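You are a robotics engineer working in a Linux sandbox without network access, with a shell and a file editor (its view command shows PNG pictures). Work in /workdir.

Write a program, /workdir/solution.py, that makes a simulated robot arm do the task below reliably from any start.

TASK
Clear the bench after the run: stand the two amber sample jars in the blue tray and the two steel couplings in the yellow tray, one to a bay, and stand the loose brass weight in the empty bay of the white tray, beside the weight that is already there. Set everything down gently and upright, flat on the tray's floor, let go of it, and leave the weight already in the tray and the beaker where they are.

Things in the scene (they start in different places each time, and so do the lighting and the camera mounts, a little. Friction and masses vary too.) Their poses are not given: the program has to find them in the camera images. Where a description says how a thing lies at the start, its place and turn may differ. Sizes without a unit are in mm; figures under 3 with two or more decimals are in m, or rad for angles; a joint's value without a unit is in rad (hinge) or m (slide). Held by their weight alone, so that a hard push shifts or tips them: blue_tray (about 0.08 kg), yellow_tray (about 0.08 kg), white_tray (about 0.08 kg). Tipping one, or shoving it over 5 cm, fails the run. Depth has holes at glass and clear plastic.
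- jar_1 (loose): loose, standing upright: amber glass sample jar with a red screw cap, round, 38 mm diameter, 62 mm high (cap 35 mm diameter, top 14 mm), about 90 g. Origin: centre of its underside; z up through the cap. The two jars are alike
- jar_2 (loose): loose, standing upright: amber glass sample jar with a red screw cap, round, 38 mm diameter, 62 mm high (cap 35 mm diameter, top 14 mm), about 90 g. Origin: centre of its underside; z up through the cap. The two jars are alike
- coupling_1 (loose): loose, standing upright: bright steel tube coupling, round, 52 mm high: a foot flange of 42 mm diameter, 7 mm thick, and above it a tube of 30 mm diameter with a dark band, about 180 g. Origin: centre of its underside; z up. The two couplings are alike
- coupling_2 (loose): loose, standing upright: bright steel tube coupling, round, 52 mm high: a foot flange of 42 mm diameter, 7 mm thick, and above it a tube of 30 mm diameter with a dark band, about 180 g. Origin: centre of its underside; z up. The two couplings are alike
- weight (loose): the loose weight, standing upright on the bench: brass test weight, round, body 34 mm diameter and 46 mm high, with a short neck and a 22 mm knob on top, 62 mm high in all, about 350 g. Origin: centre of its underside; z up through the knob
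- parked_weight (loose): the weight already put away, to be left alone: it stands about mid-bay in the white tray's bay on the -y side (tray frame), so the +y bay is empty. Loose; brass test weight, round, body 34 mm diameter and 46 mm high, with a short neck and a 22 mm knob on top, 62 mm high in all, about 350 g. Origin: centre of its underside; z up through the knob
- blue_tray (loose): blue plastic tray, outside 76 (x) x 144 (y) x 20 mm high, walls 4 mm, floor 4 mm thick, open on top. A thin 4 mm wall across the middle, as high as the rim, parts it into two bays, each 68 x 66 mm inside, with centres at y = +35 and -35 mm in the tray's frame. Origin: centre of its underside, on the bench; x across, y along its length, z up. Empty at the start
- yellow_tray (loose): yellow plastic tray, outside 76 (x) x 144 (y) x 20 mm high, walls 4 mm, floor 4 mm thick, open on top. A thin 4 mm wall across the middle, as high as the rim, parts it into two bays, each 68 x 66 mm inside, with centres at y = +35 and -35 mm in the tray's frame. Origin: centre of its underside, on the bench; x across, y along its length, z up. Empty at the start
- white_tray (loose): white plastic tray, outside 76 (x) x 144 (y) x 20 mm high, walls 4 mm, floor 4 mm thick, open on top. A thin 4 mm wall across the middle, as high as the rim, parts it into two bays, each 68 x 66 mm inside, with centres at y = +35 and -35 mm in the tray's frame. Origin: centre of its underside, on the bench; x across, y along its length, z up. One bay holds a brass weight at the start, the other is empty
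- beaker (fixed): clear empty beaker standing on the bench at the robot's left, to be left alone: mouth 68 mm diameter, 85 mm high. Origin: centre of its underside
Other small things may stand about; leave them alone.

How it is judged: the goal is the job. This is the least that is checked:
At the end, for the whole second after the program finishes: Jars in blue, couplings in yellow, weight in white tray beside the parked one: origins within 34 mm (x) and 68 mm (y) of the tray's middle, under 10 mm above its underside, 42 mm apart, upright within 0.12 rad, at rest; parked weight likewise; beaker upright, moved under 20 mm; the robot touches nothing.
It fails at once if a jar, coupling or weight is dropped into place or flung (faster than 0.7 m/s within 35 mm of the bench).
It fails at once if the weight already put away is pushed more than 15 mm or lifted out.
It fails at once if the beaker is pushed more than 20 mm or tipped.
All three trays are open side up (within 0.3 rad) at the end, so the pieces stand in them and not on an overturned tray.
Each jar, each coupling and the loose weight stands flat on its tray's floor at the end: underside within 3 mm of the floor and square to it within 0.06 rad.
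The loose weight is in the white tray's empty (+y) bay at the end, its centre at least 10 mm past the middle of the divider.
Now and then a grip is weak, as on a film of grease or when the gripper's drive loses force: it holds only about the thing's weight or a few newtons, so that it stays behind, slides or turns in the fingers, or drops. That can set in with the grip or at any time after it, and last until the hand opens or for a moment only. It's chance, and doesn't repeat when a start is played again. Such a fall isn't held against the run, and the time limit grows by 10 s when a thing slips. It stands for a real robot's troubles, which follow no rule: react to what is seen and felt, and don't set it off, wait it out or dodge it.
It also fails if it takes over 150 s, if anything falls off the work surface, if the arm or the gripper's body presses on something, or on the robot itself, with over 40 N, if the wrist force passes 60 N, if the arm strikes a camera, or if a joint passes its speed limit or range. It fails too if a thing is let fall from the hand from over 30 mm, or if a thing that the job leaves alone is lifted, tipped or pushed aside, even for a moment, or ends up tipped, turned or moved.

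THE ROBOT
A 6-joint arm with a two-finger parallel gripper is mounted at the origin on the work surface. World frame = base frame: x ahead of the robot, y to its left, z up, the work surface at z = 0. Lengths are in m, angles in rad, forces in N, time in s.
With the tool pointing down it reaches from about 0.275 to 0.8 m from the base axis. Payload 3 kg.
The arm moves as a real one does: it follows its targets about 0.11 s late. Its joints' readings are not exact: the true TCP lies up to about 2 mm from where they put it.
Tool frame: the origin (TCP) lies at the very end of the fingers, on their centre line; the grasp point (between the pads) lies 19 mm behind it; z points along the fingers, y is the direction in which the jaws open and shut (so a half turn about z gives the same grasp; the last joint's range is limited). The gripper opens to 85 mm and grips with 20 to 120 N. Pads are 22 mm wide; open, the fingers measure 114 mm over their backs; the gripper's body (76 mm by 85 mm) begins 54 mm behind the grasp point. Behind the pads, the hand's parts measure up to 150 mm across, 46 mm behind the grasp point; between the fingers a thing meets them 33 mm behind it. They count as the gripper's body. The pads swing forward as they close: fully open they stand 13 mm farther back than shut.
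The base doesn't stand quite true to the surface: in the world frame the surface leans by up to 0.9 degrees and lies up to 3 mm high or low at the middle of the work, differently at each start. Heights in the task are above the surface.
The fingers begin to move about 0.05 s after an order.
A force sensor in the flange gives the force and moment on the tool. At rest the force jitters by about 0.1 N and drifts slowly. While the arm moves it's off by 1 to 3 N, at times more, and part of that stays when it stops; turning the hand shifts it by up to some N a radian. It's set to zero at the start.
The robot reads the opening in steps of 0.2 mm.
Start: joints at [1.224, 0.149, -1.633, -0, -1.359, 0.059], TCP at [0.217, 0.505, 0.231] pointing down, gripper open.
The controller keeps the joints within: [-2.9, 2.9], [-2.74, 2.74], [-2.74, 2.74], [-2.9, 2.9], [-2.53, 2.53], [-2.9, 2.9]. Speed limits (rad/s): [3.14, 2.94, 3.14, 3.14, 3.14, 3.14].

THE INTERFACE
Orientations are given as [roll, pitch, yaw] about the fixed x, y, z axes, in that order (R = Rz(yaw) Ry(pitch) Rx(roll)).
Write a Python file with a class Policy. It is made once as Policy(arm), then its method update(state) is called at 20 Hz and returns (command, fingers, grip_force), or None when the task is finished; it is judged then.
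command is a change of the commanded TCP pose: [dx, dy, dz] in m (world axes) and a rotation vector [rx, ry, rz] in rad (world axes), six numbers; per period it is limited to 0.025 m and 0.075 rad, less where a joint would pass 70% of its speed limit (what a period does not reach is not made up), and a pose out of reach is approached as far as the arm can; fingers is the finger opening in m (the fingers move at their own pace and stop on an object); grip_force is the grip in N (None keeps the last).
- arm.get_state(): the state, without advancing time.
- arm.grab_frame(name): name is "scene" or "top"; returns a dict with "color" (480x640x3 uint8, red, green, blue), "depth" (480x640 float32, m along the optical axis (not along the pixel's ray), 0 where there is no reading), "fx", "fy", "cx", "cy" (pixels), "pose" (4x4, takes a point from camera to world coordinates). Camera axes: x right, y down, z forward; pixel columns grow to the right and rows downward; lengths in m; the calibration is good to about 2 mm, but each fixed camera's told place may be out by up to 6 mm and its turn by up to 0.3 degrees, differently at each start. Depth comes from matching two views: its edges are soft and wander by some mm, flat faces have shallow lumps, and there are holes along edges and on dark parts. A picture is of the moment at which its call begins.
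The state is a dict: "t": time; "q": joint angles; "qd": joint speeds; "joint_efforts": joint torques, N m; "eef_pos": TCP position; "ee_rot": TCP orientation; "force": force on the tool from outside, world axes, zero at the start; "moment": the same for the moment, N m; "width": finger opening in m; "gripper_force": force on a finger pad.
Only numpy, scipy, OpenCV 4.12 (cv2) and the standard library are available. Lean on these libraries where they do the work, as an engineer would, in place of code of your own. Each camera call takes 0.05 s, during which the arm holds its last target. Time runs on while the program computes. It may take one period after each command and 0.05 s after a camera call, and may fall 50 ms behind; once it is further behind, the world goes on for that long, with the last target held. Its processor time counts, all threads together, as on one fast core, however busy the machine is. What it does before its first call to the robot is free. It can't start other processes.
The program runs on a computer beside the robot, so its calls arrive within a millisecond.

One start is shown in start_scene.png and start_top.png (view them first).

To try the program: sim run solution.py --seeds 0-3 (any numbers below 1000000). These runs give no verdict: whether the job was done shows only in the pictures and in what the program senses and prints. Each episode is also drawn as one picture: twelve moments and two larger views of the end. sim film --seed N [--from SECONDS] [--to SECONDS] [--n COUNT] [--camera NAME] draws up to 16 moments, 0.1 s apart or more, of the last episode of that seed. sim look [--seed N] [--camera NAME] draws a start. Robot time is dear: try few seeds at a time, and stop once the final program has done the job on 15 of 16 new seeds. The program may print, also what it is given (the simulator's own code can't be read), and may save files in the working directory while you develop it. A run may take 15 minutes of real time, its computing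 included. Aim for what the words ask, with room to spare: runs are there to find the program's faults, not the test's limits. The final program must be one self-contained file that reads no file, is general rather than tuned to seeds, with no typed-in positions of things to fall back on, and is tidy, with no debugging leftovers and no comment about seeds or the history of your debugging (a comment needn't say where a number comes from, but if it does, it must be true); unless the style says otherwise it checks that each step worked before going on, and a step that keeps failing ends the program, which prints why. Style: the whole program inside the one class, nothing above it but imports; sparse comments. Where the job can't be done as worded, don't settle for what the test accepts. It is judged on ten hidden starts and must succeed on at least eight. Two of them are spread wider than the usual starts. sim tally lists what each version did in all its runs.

View /workdir/start_scene.png

View /workdir/start_top.png

```bash
cd /workdir; ls -la; sim --help; sim run --help; sim look --help; sim film --help; nproc; python3 -c "import numpy, scipy, cv2; print(numpy.__version__, scipy.__version__)"; python3 -c "import matplotlib"
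```

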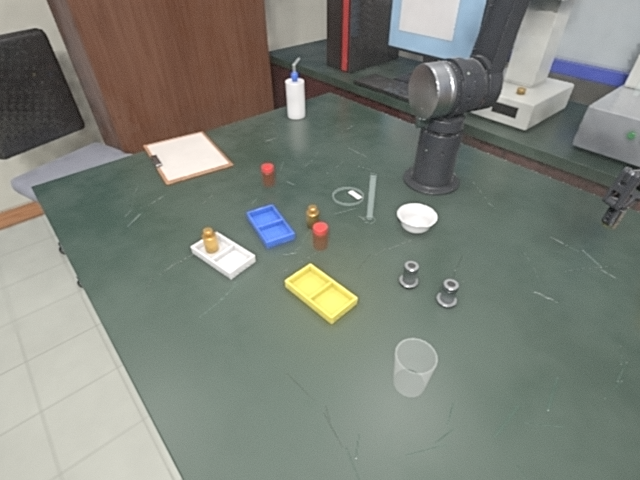

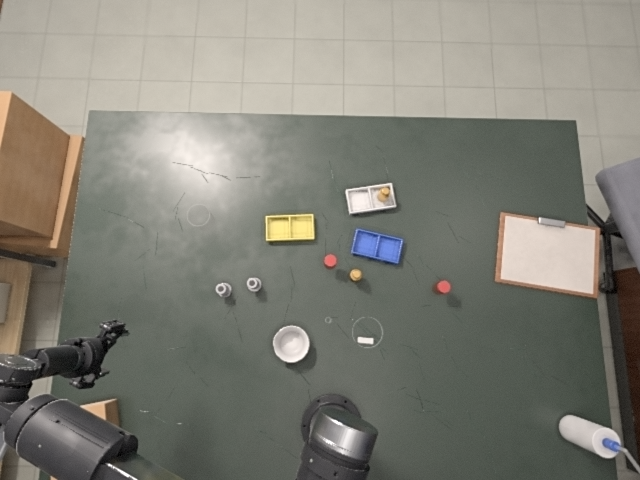

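```text
total 764
drwxr-xr-x  3 agent agent   4096 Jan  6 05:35 .
drwxr-xr-x 23 root  root    4096 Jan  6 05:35 ..
drwxr-xr-x  2 agent agent   4096 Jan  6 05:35 pics
-rw-r--r--  1 agent agent 404707 Jan  1  1970 start_scene.png
-rw-r--r--  1 agent agent 363335 Jan  1  1970 start_top.png
usage: sim [-h] {run,look,film,tally} ...

positional arguments:
  {run,look,film,tally}

options:
  -h, --help            show this help message and exit
usage: sim run [-h] [--seeds SEEDS] [--film] program

positional arguments:
  program

options:
  -h, --help     show this help message and exit
  --seeds SEEDS
  --film
usage: sim look [-h] [--seed SEED] [--camera CAMERA]

options:
  -h, --help       show this help message and exit
  --seed SEED
  --camera CAMERA
usage: sim film [-h] [--seed SEED] [--from START] [--to STOP] [--n N]
                [--camera CAMERA]

options:
  -h, --help       show this help message and exit
  --seed SEED
  --from START
  --to STOP
  --n N
  --camera CAMERA
4
2.3.5 1.16.1
Traceback (most recent call last):
  File "<string>", line 1, in <module>
    import matplotlib
ModuleNotFoundError: No module named 'matplotlib'
```

```bash
cd /workdir; mkdir -p data; cat > cap.py <<'E'
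import numpy as np, pickle, os, time
class Policy:
    def __init__(s, arm): s.arm=arm
    def update(s, st):
        d={'state':st}
        for n in ('top','scene'):
            d[n]=[s.arm.grab_frame(n) for _ in range(4)]
        k=len([f for f in os.listdir('data') if f.startswith('cap')])
        pickle.dump(d,open('data/cap%02d.pkl'%k,'wb'))
        print(k,st)
        return None
E
time sim run cap.py --seeds 0-1; ls data pics; sim tally
```

```text
seed 0: ran (1.7 s)
  peaks (forces smoothed over 0.04 s; joint_speed as a share of its limit): {'wrist_N': 0.02, 'joint_speed': 0.0}
  printed:
    1 {'t': 0.0, 'q': array([ 1.22389998e+00,  1.49609592e-01, -1.63353874e+00,  8.20295742e-05,
           -1.35949749e+00,  5.88946552e-02]), 'qd': array([ 1.08467952e-03, -4.88564752e-04, -2.47355251e-03, -1.01138922e-03,
           -1.13489140e-03,  1.58868037e-06]), 'joint_efforts': array([-4.13562262e-02, -3.49060334e+01,  2.52900234e+01, -7.10240363e-01,
           -1.76685910e-02,  3.15851531e-03]), 'eef_pos': array([0.21699088, 0.50511932, 0.2307506 ]), 'ee_rot': array([-3.14157460e+00,  1.05605483e-03,  1.16498809e+00]), 'force': array([0., 0., 0.]), 'moment': array([-5.39419678e-05, -7.58980720e-04,  4.59115331e-04]), 'gripper_force': 0.0, 'width': 0.08537399999999999}
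seed 1: ran (1.7 s)
  peaks (forces smoothed over 0.04 s; joint_speed as a share of its limit): {'wrist_N': 0.03, 'joint_speed': 0.0}
  printed:
    0 {'t': 0.0, 'q': array([ 1.22391367e+00,  1.49604983e-01, -1.63354484e+00,  8.16825515e-05,
           -1.35950132e+00,  5.89013416e-02]), 'qd': array([-0.00044158,  0.0003648 , -0.00182228,  0.00010613,  0.00232463,
            0.00154413]), 'joint_efforts': array([-3.19910215e-01, -2.51742471e+01,  2.01931428e+01, -7.28984280e-01,
            1.93348843e-02,  7.40934787e-03]), 'eef_pos': array([0.21698285, 0.5051189 , 0.23075015]), 'ee_rot': array([-3.14157525e+00,  1.06135477e-03,  1.16499517e+00]), 'force': array([0., 0., 0.]), 'moment': array([0.00879702, 0.00586434, 0.00331481]), 'gripper_force': 0.0, 'width': 0.08537399999999999}
2 run
data:
cap00.pkl
cap01.pkl

pics:
version 1, cap.py: 2 runs, on seeds 0-1; peak wrist force 0 N, highest fall 0 mm, largest shift of a thing to be left alone 0 mm
The program as it stands hasn't run.

real	0m4.040s
user	0m0.022s
sys	0m0.000s
```

```bash
cd /workdir; rm data/*; for i in $(seq 0 11); do sim run cap.py --seeds $i >/dev/null; done; ls data; sim look --seed 20; sim look --seed 20 --camera top; cat > v.py <<'E'
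import pickle,cv2,numpy as np
np.set_printoptions(precision=4,suppress=True)
D=[pickle.load(open('data/cap%02d.pkl'%i,'rb')) for i in range(12)]
for n in ('top','scene'):
    for d in D[:2]:
        f=d[n][0];print(n,f['fx'],f['fy'],f['cx'],f['cy']);print(f['pose'])
    ims=[d[n][0]['color'][...,::-1] for d in D]
    cv2.imwrite('pics/all_%s.png'%n,np.vstack([np.hstack(ims[i:i+3]) for i in range(0,12,3)]))
E
python3 v.py
```

View /workdir/pics/all_top.png

View /workdir/pics/all_scene.png

```text
cap00.pkl
cap01.pkl
cap02.pkl
cap03.pkl
cap04.pkl
cap05.pkl
cap06.pkl
cap07.pkl
cap08.pkl
cap09.pkl
cap10.pkl
cap11.pkl
picture: /workdir/pics/look_1.png
picture: /workdir/pics/look_2.png
top 392.9599022205643 392.9599022205643 324.67553555643326 247.6168462593494
[[-0.0073 -0.9821  0.1884  0.284 ]
 [-1.      0.0084  0.0051  0.0096]
 [-0.0066 -0.1883 -0.9821  1.1619]
 [ 0.      0.      0.      1.    ]]
top 392.9599022205643 392.9599022205643 324.67553555643326 247.6168462593494
[[-0.0199 -0.9826  0.1846  0.2809]
 [-0.9998  0.0202 -0.0001  0.0308]
 [-0.0036 -0.1845 -0.9828  1.1829]
 [ 0.      0.      0.      1.    ]]
scene 380.11995290621786 380.11995290621786 320.12704756603273 241.38866247418716
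[[-0.7799  0.4206 -0.4634  0.9175]
 [ 0.6257  0.5404 -0.5626  0.5567]
 [ 0.0138 -0.7287 -0.6847  0.6714]
 [ 0.      0.      0.      1.    ]]
scene 380.11995290621786 380.11995290621786 320.12704756603273 241.38866247418716
[[-0.7592  0.4255 -0.4924  0.9278]
 [ 0.6506  0.5137 -0.5593  0.5414]
 [ 0.015  -0.745  -0.6669  0.6201]
 [ 0.      0.      0.      1.    ]]
```

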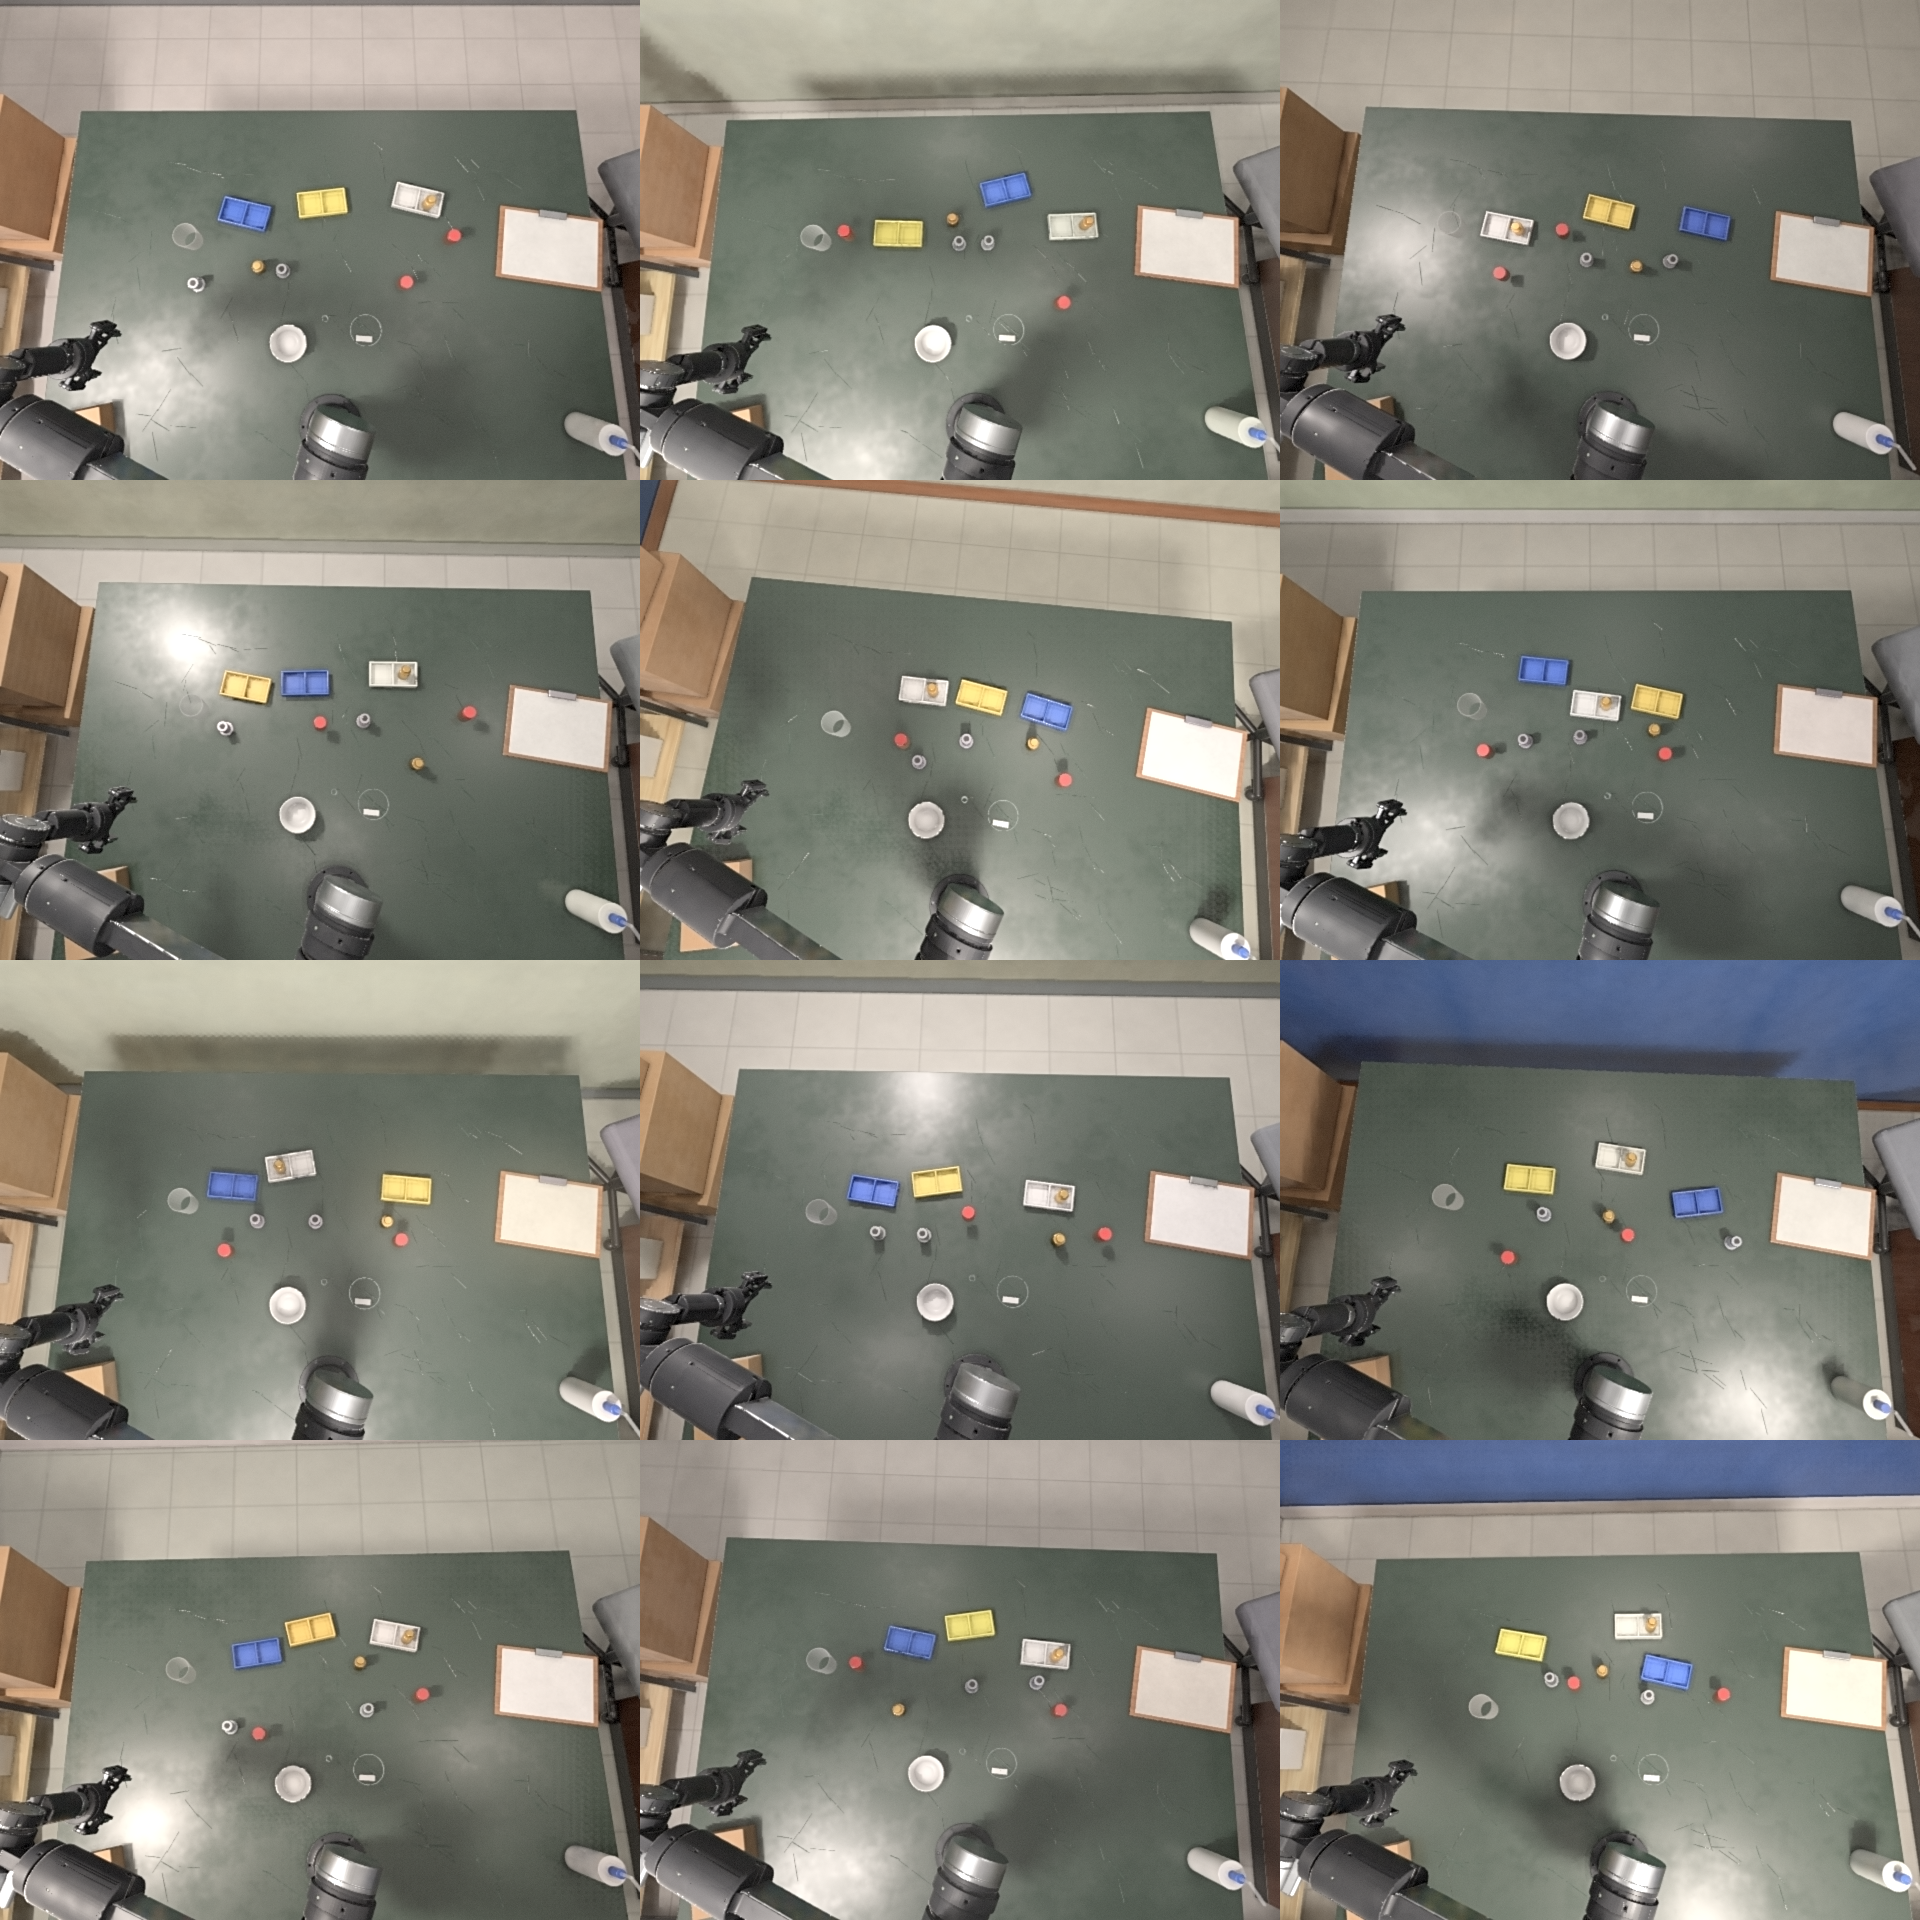

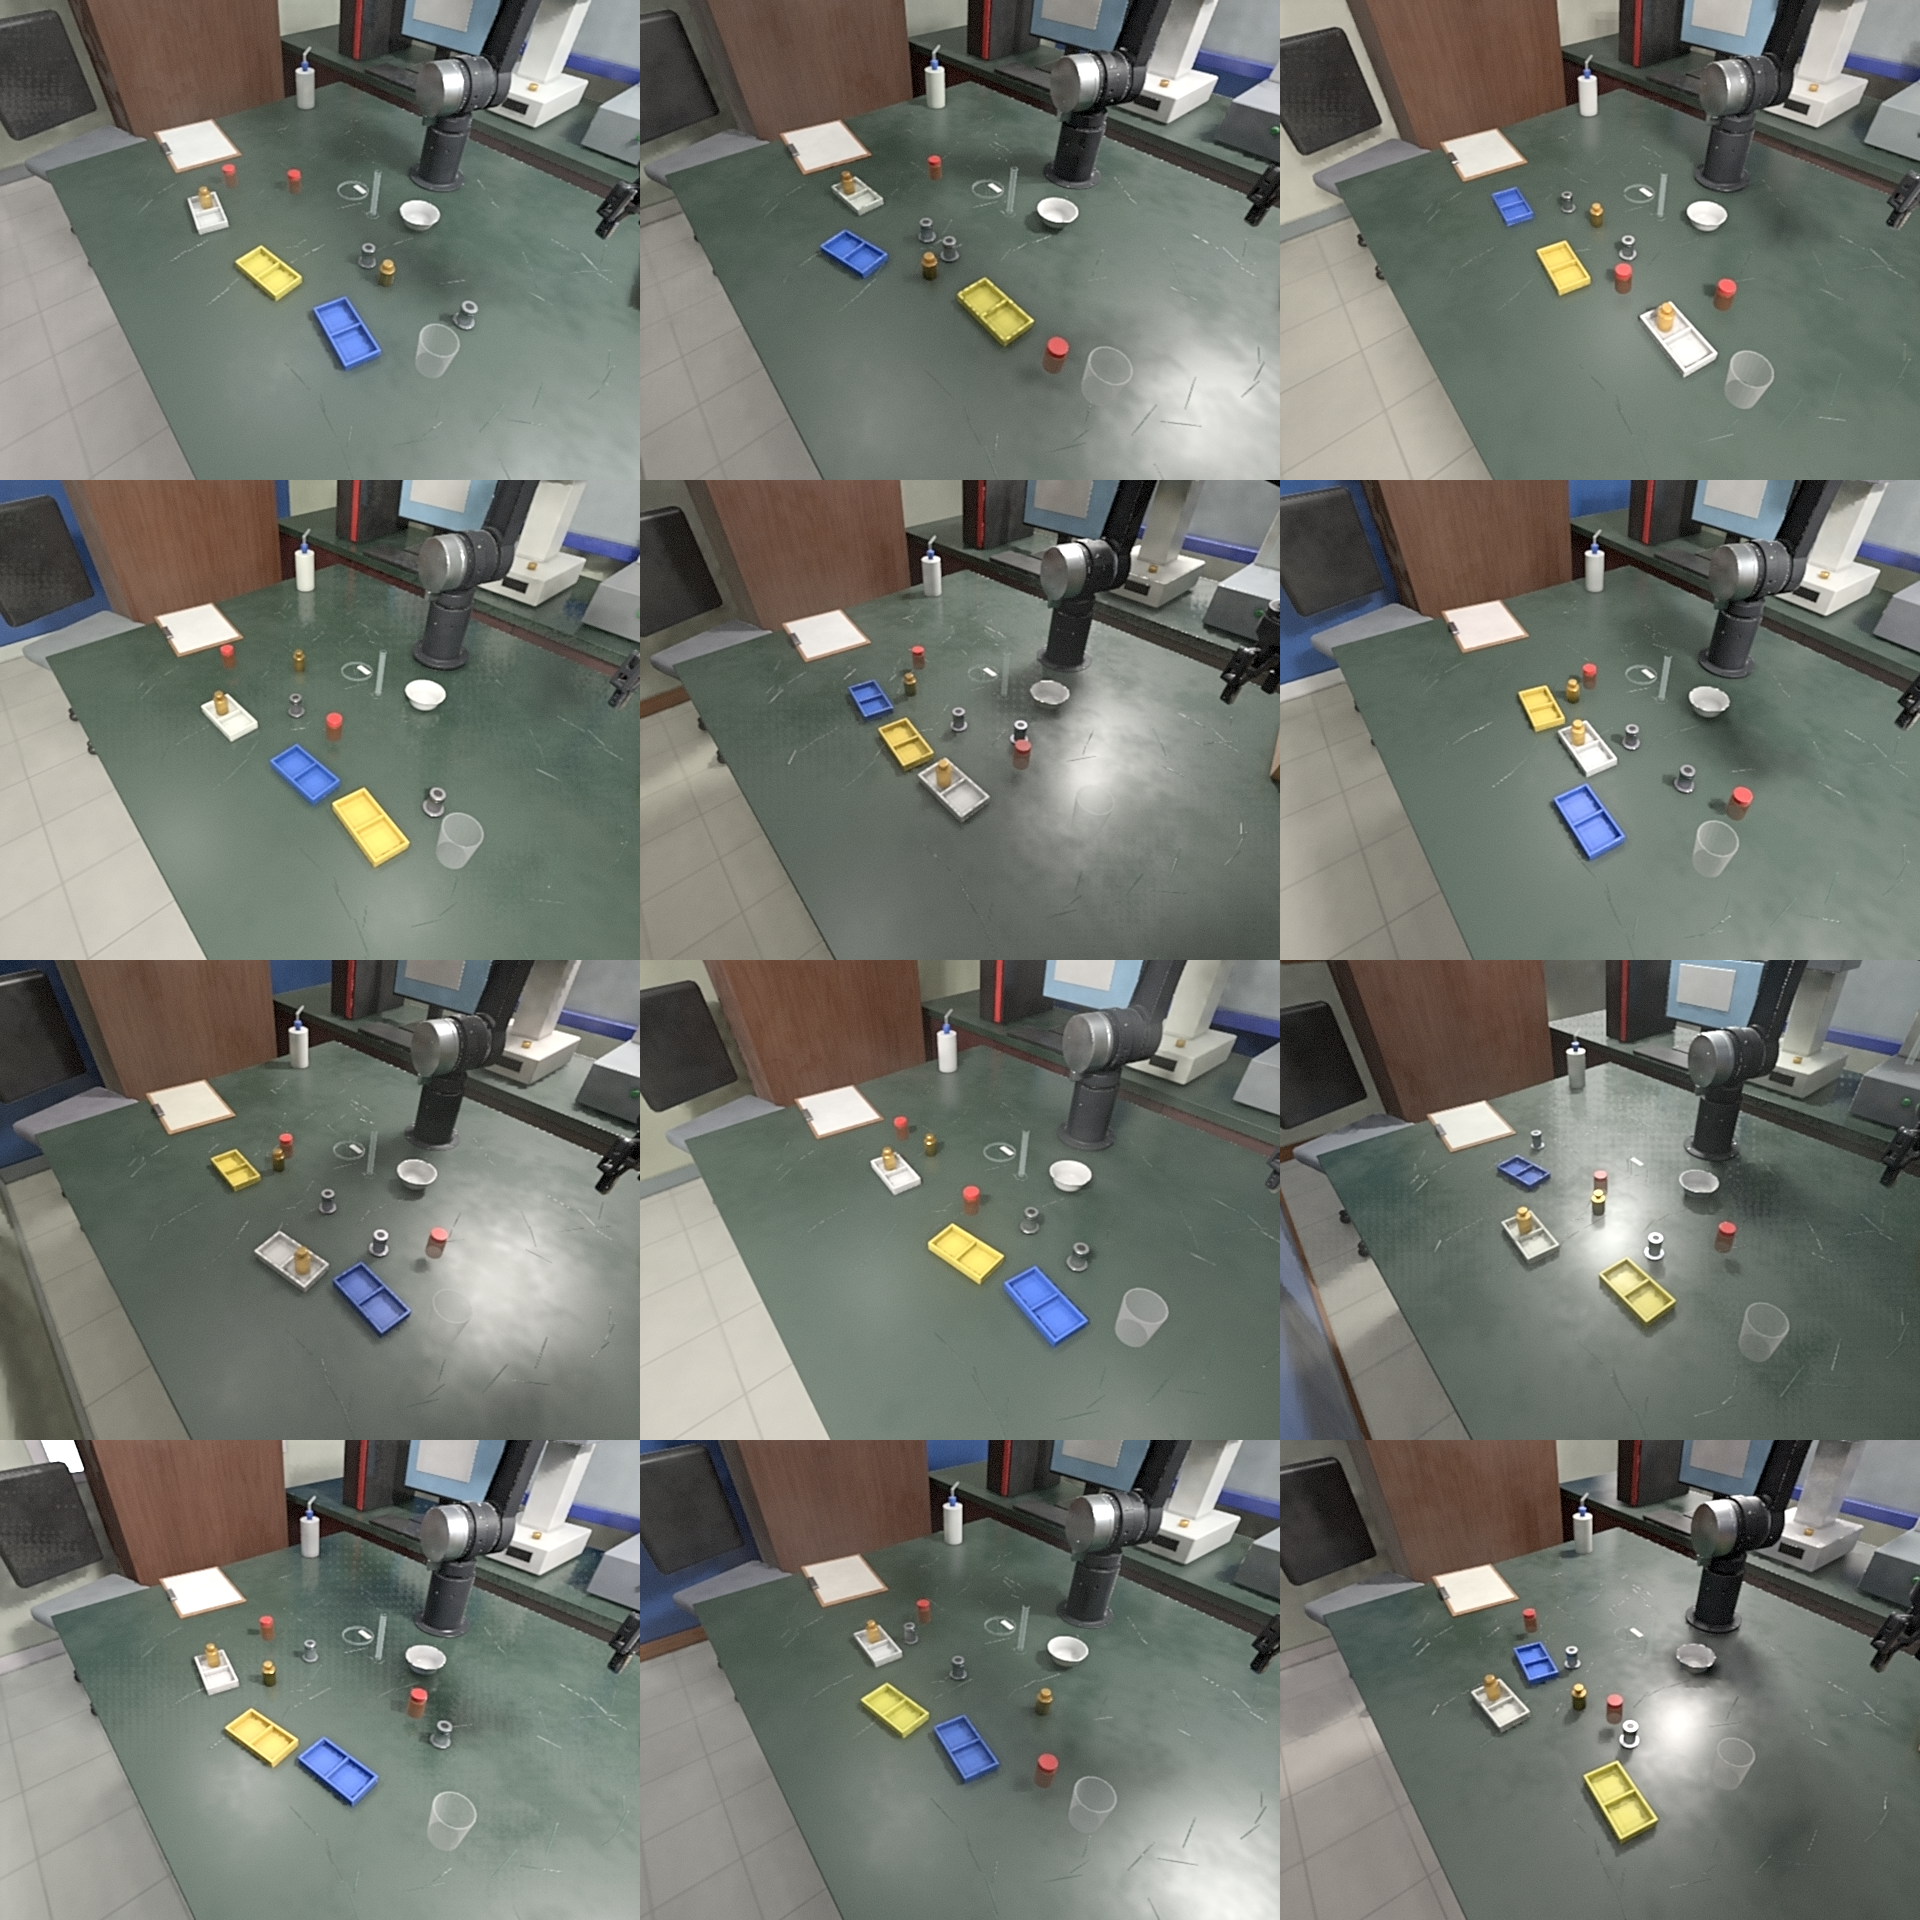

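```bash
cd /workdir; cat > v2.py <<'E'
import pickle,cv2,numpy as np,sys
np.set_printoptions(precision=4,suppress=True)
D=[pickle.load(open('data/cap%02d.pkl'%i,'rb')) for i in range(12)]
def cloud(f,d):
    v,u=np.mgrid[:480,:640]
    P=np.stack([(u-f['cx'])/f['fx']*d,(v-f['cy'])/f['fy']*d,d],-1)
    return P@f['pose'][:3,:3].T+f['pose'][:3,3]
rows=[]
for i,dd in enumerate(D):
  for n in ('top','scene'):
    f=dd[n][0]
    ds=np.array([g['depth'] for g in dd[n]]);ok=ds>0
    d=ds.sum(0)/np.maximum(ok.sum(0),1)
    P=cloud(f,d)
    m=(d>0)&(P[...,0]>.2)&(P[...,0]<.8)&(abs(P[...,1])<.5)&(abs(P[...,2])<.03)
    Q=P[m];A=np.c_[Q[:,:2]-[.5,0],np.ones(len(Q))];k=np.ones(len(Q),bool)
    for t in (.01,.005,.004,.004):
        c=np.linalg.lstsq(A[k],Q[k,2],rcond=None)[0];r=Q[:,2]-A@c;k=abs(r)<t
    print(i,n,c,r[k].std(),(ds[0]-ds[1])[m&ok.all(0)].std())
    if i in (1,11):
        H=P[...,2]-(c[0]*(P[...,0]-.5)+c[1]*P[...,1]+c[2])
        im=cv2.applyColorMap(np.clip((H+.01)/.08*255,0,255).astype(np.uint8),cv2.COLORMAP_TURBO);im[d==0]=0
        sl=np.s_[160:380,150:470] if n=='top' else np.s_[150:410,170:510]
        o=np.hstack([f['color'][...,::-1][sl],im[sl]])
        rows.append(cv2.resize(o,(1920,int(o.shape[0]*1920/o.shape[1])),interpolation=cv2.INTER_NEAREST))
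cv2.imwrite('pics/d1.png',np.vstack(rows[:2]));cv2.imwrite('pics/d2.png',np.vstack(rows[2:]))
E
python3 v2.py
```

View /workdir/pics/d1.png

View /workdir/pics/d2.png

```text
0 top [-0.0007  0.0097  0.0013] 0.0015097800873165406 0.003403602
0 scene [-0.0047  0.0122  0.0064] 0.0011071519065357573 0.0025894898
1 top [-0.0138  0.0043  0.0021] 0.0015141024422439962 0.0034778356
1 scene [-0.0119  0.0023 -0.0062] 0.0010485234891970468 0.0025589762
2 top [0.0061 0.011  0.0017] 0.001513937725695252 0.0035039133
2 scene [ 0.0031  0.016  -0.006 ] 0.0011271800686076631 0.0026684832
3 top [0.0144 0.0012 0.0058] 0.0014919531626257996 0.003470632
3 scene [ 0.0162  0.0028 -0.0023] 0.0011121756667234236 0.002633387
4 top [-0.0107 -0.0026  0.0021] 0.0015469117675298886 0.0035264648
4 scene [-0.0111 -0.0016  0.0045] 0.0011005028037004776 0.0026431428
5 top [-0.0007  0.0134 -0.0034] 0.0015219061690914157 0.003474641
5 scene [-0.0027  0.0112  0.0021] 0.0011269304395712721 0.0025565345
6 top [-0.0097 -0.0015  0.0073] 0.0014908431342348812 0.0034255576
6 scene [-0.0089  0.0029  0.0032] 0.0010906099876144674 0.0026049688
7 top [0.01   0.0114 0.0015] 0.0015054385512920155 0.0034620916
7 scene [0.0039 0.0134 0.0005] 0.0011319652538518445 0.0024874534
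8 top [-0.0059 -0.0012  0.0021] 0.0015222842072043982 0.0034494419
8 scene [-0.0026 -0.005  -0.0012] 0.001100824496358657 0.0026805922
9 top [-0.0095 -0.0059  0.001 ] 0.0015348084834516647 0.0035253952
9 scene [-0.0084 -0.0012 -0.0015] 0.001115679296282235 0.002658029
10 top [-0.0116  0.0095 -0.0008] 0.0015422057721070726 0.0035261256
10 scene [-0.0067  0.007  -0.0001] 0.0011176531651227778 0.002616431
11 top [ 0.0024 -0.006  -0.001 ] 0.0015361124029729203 0.0035435818
11 scene [ 0.0034 -0.0056 -0.0032] 0.0011684174769352534 0.0026027902
```

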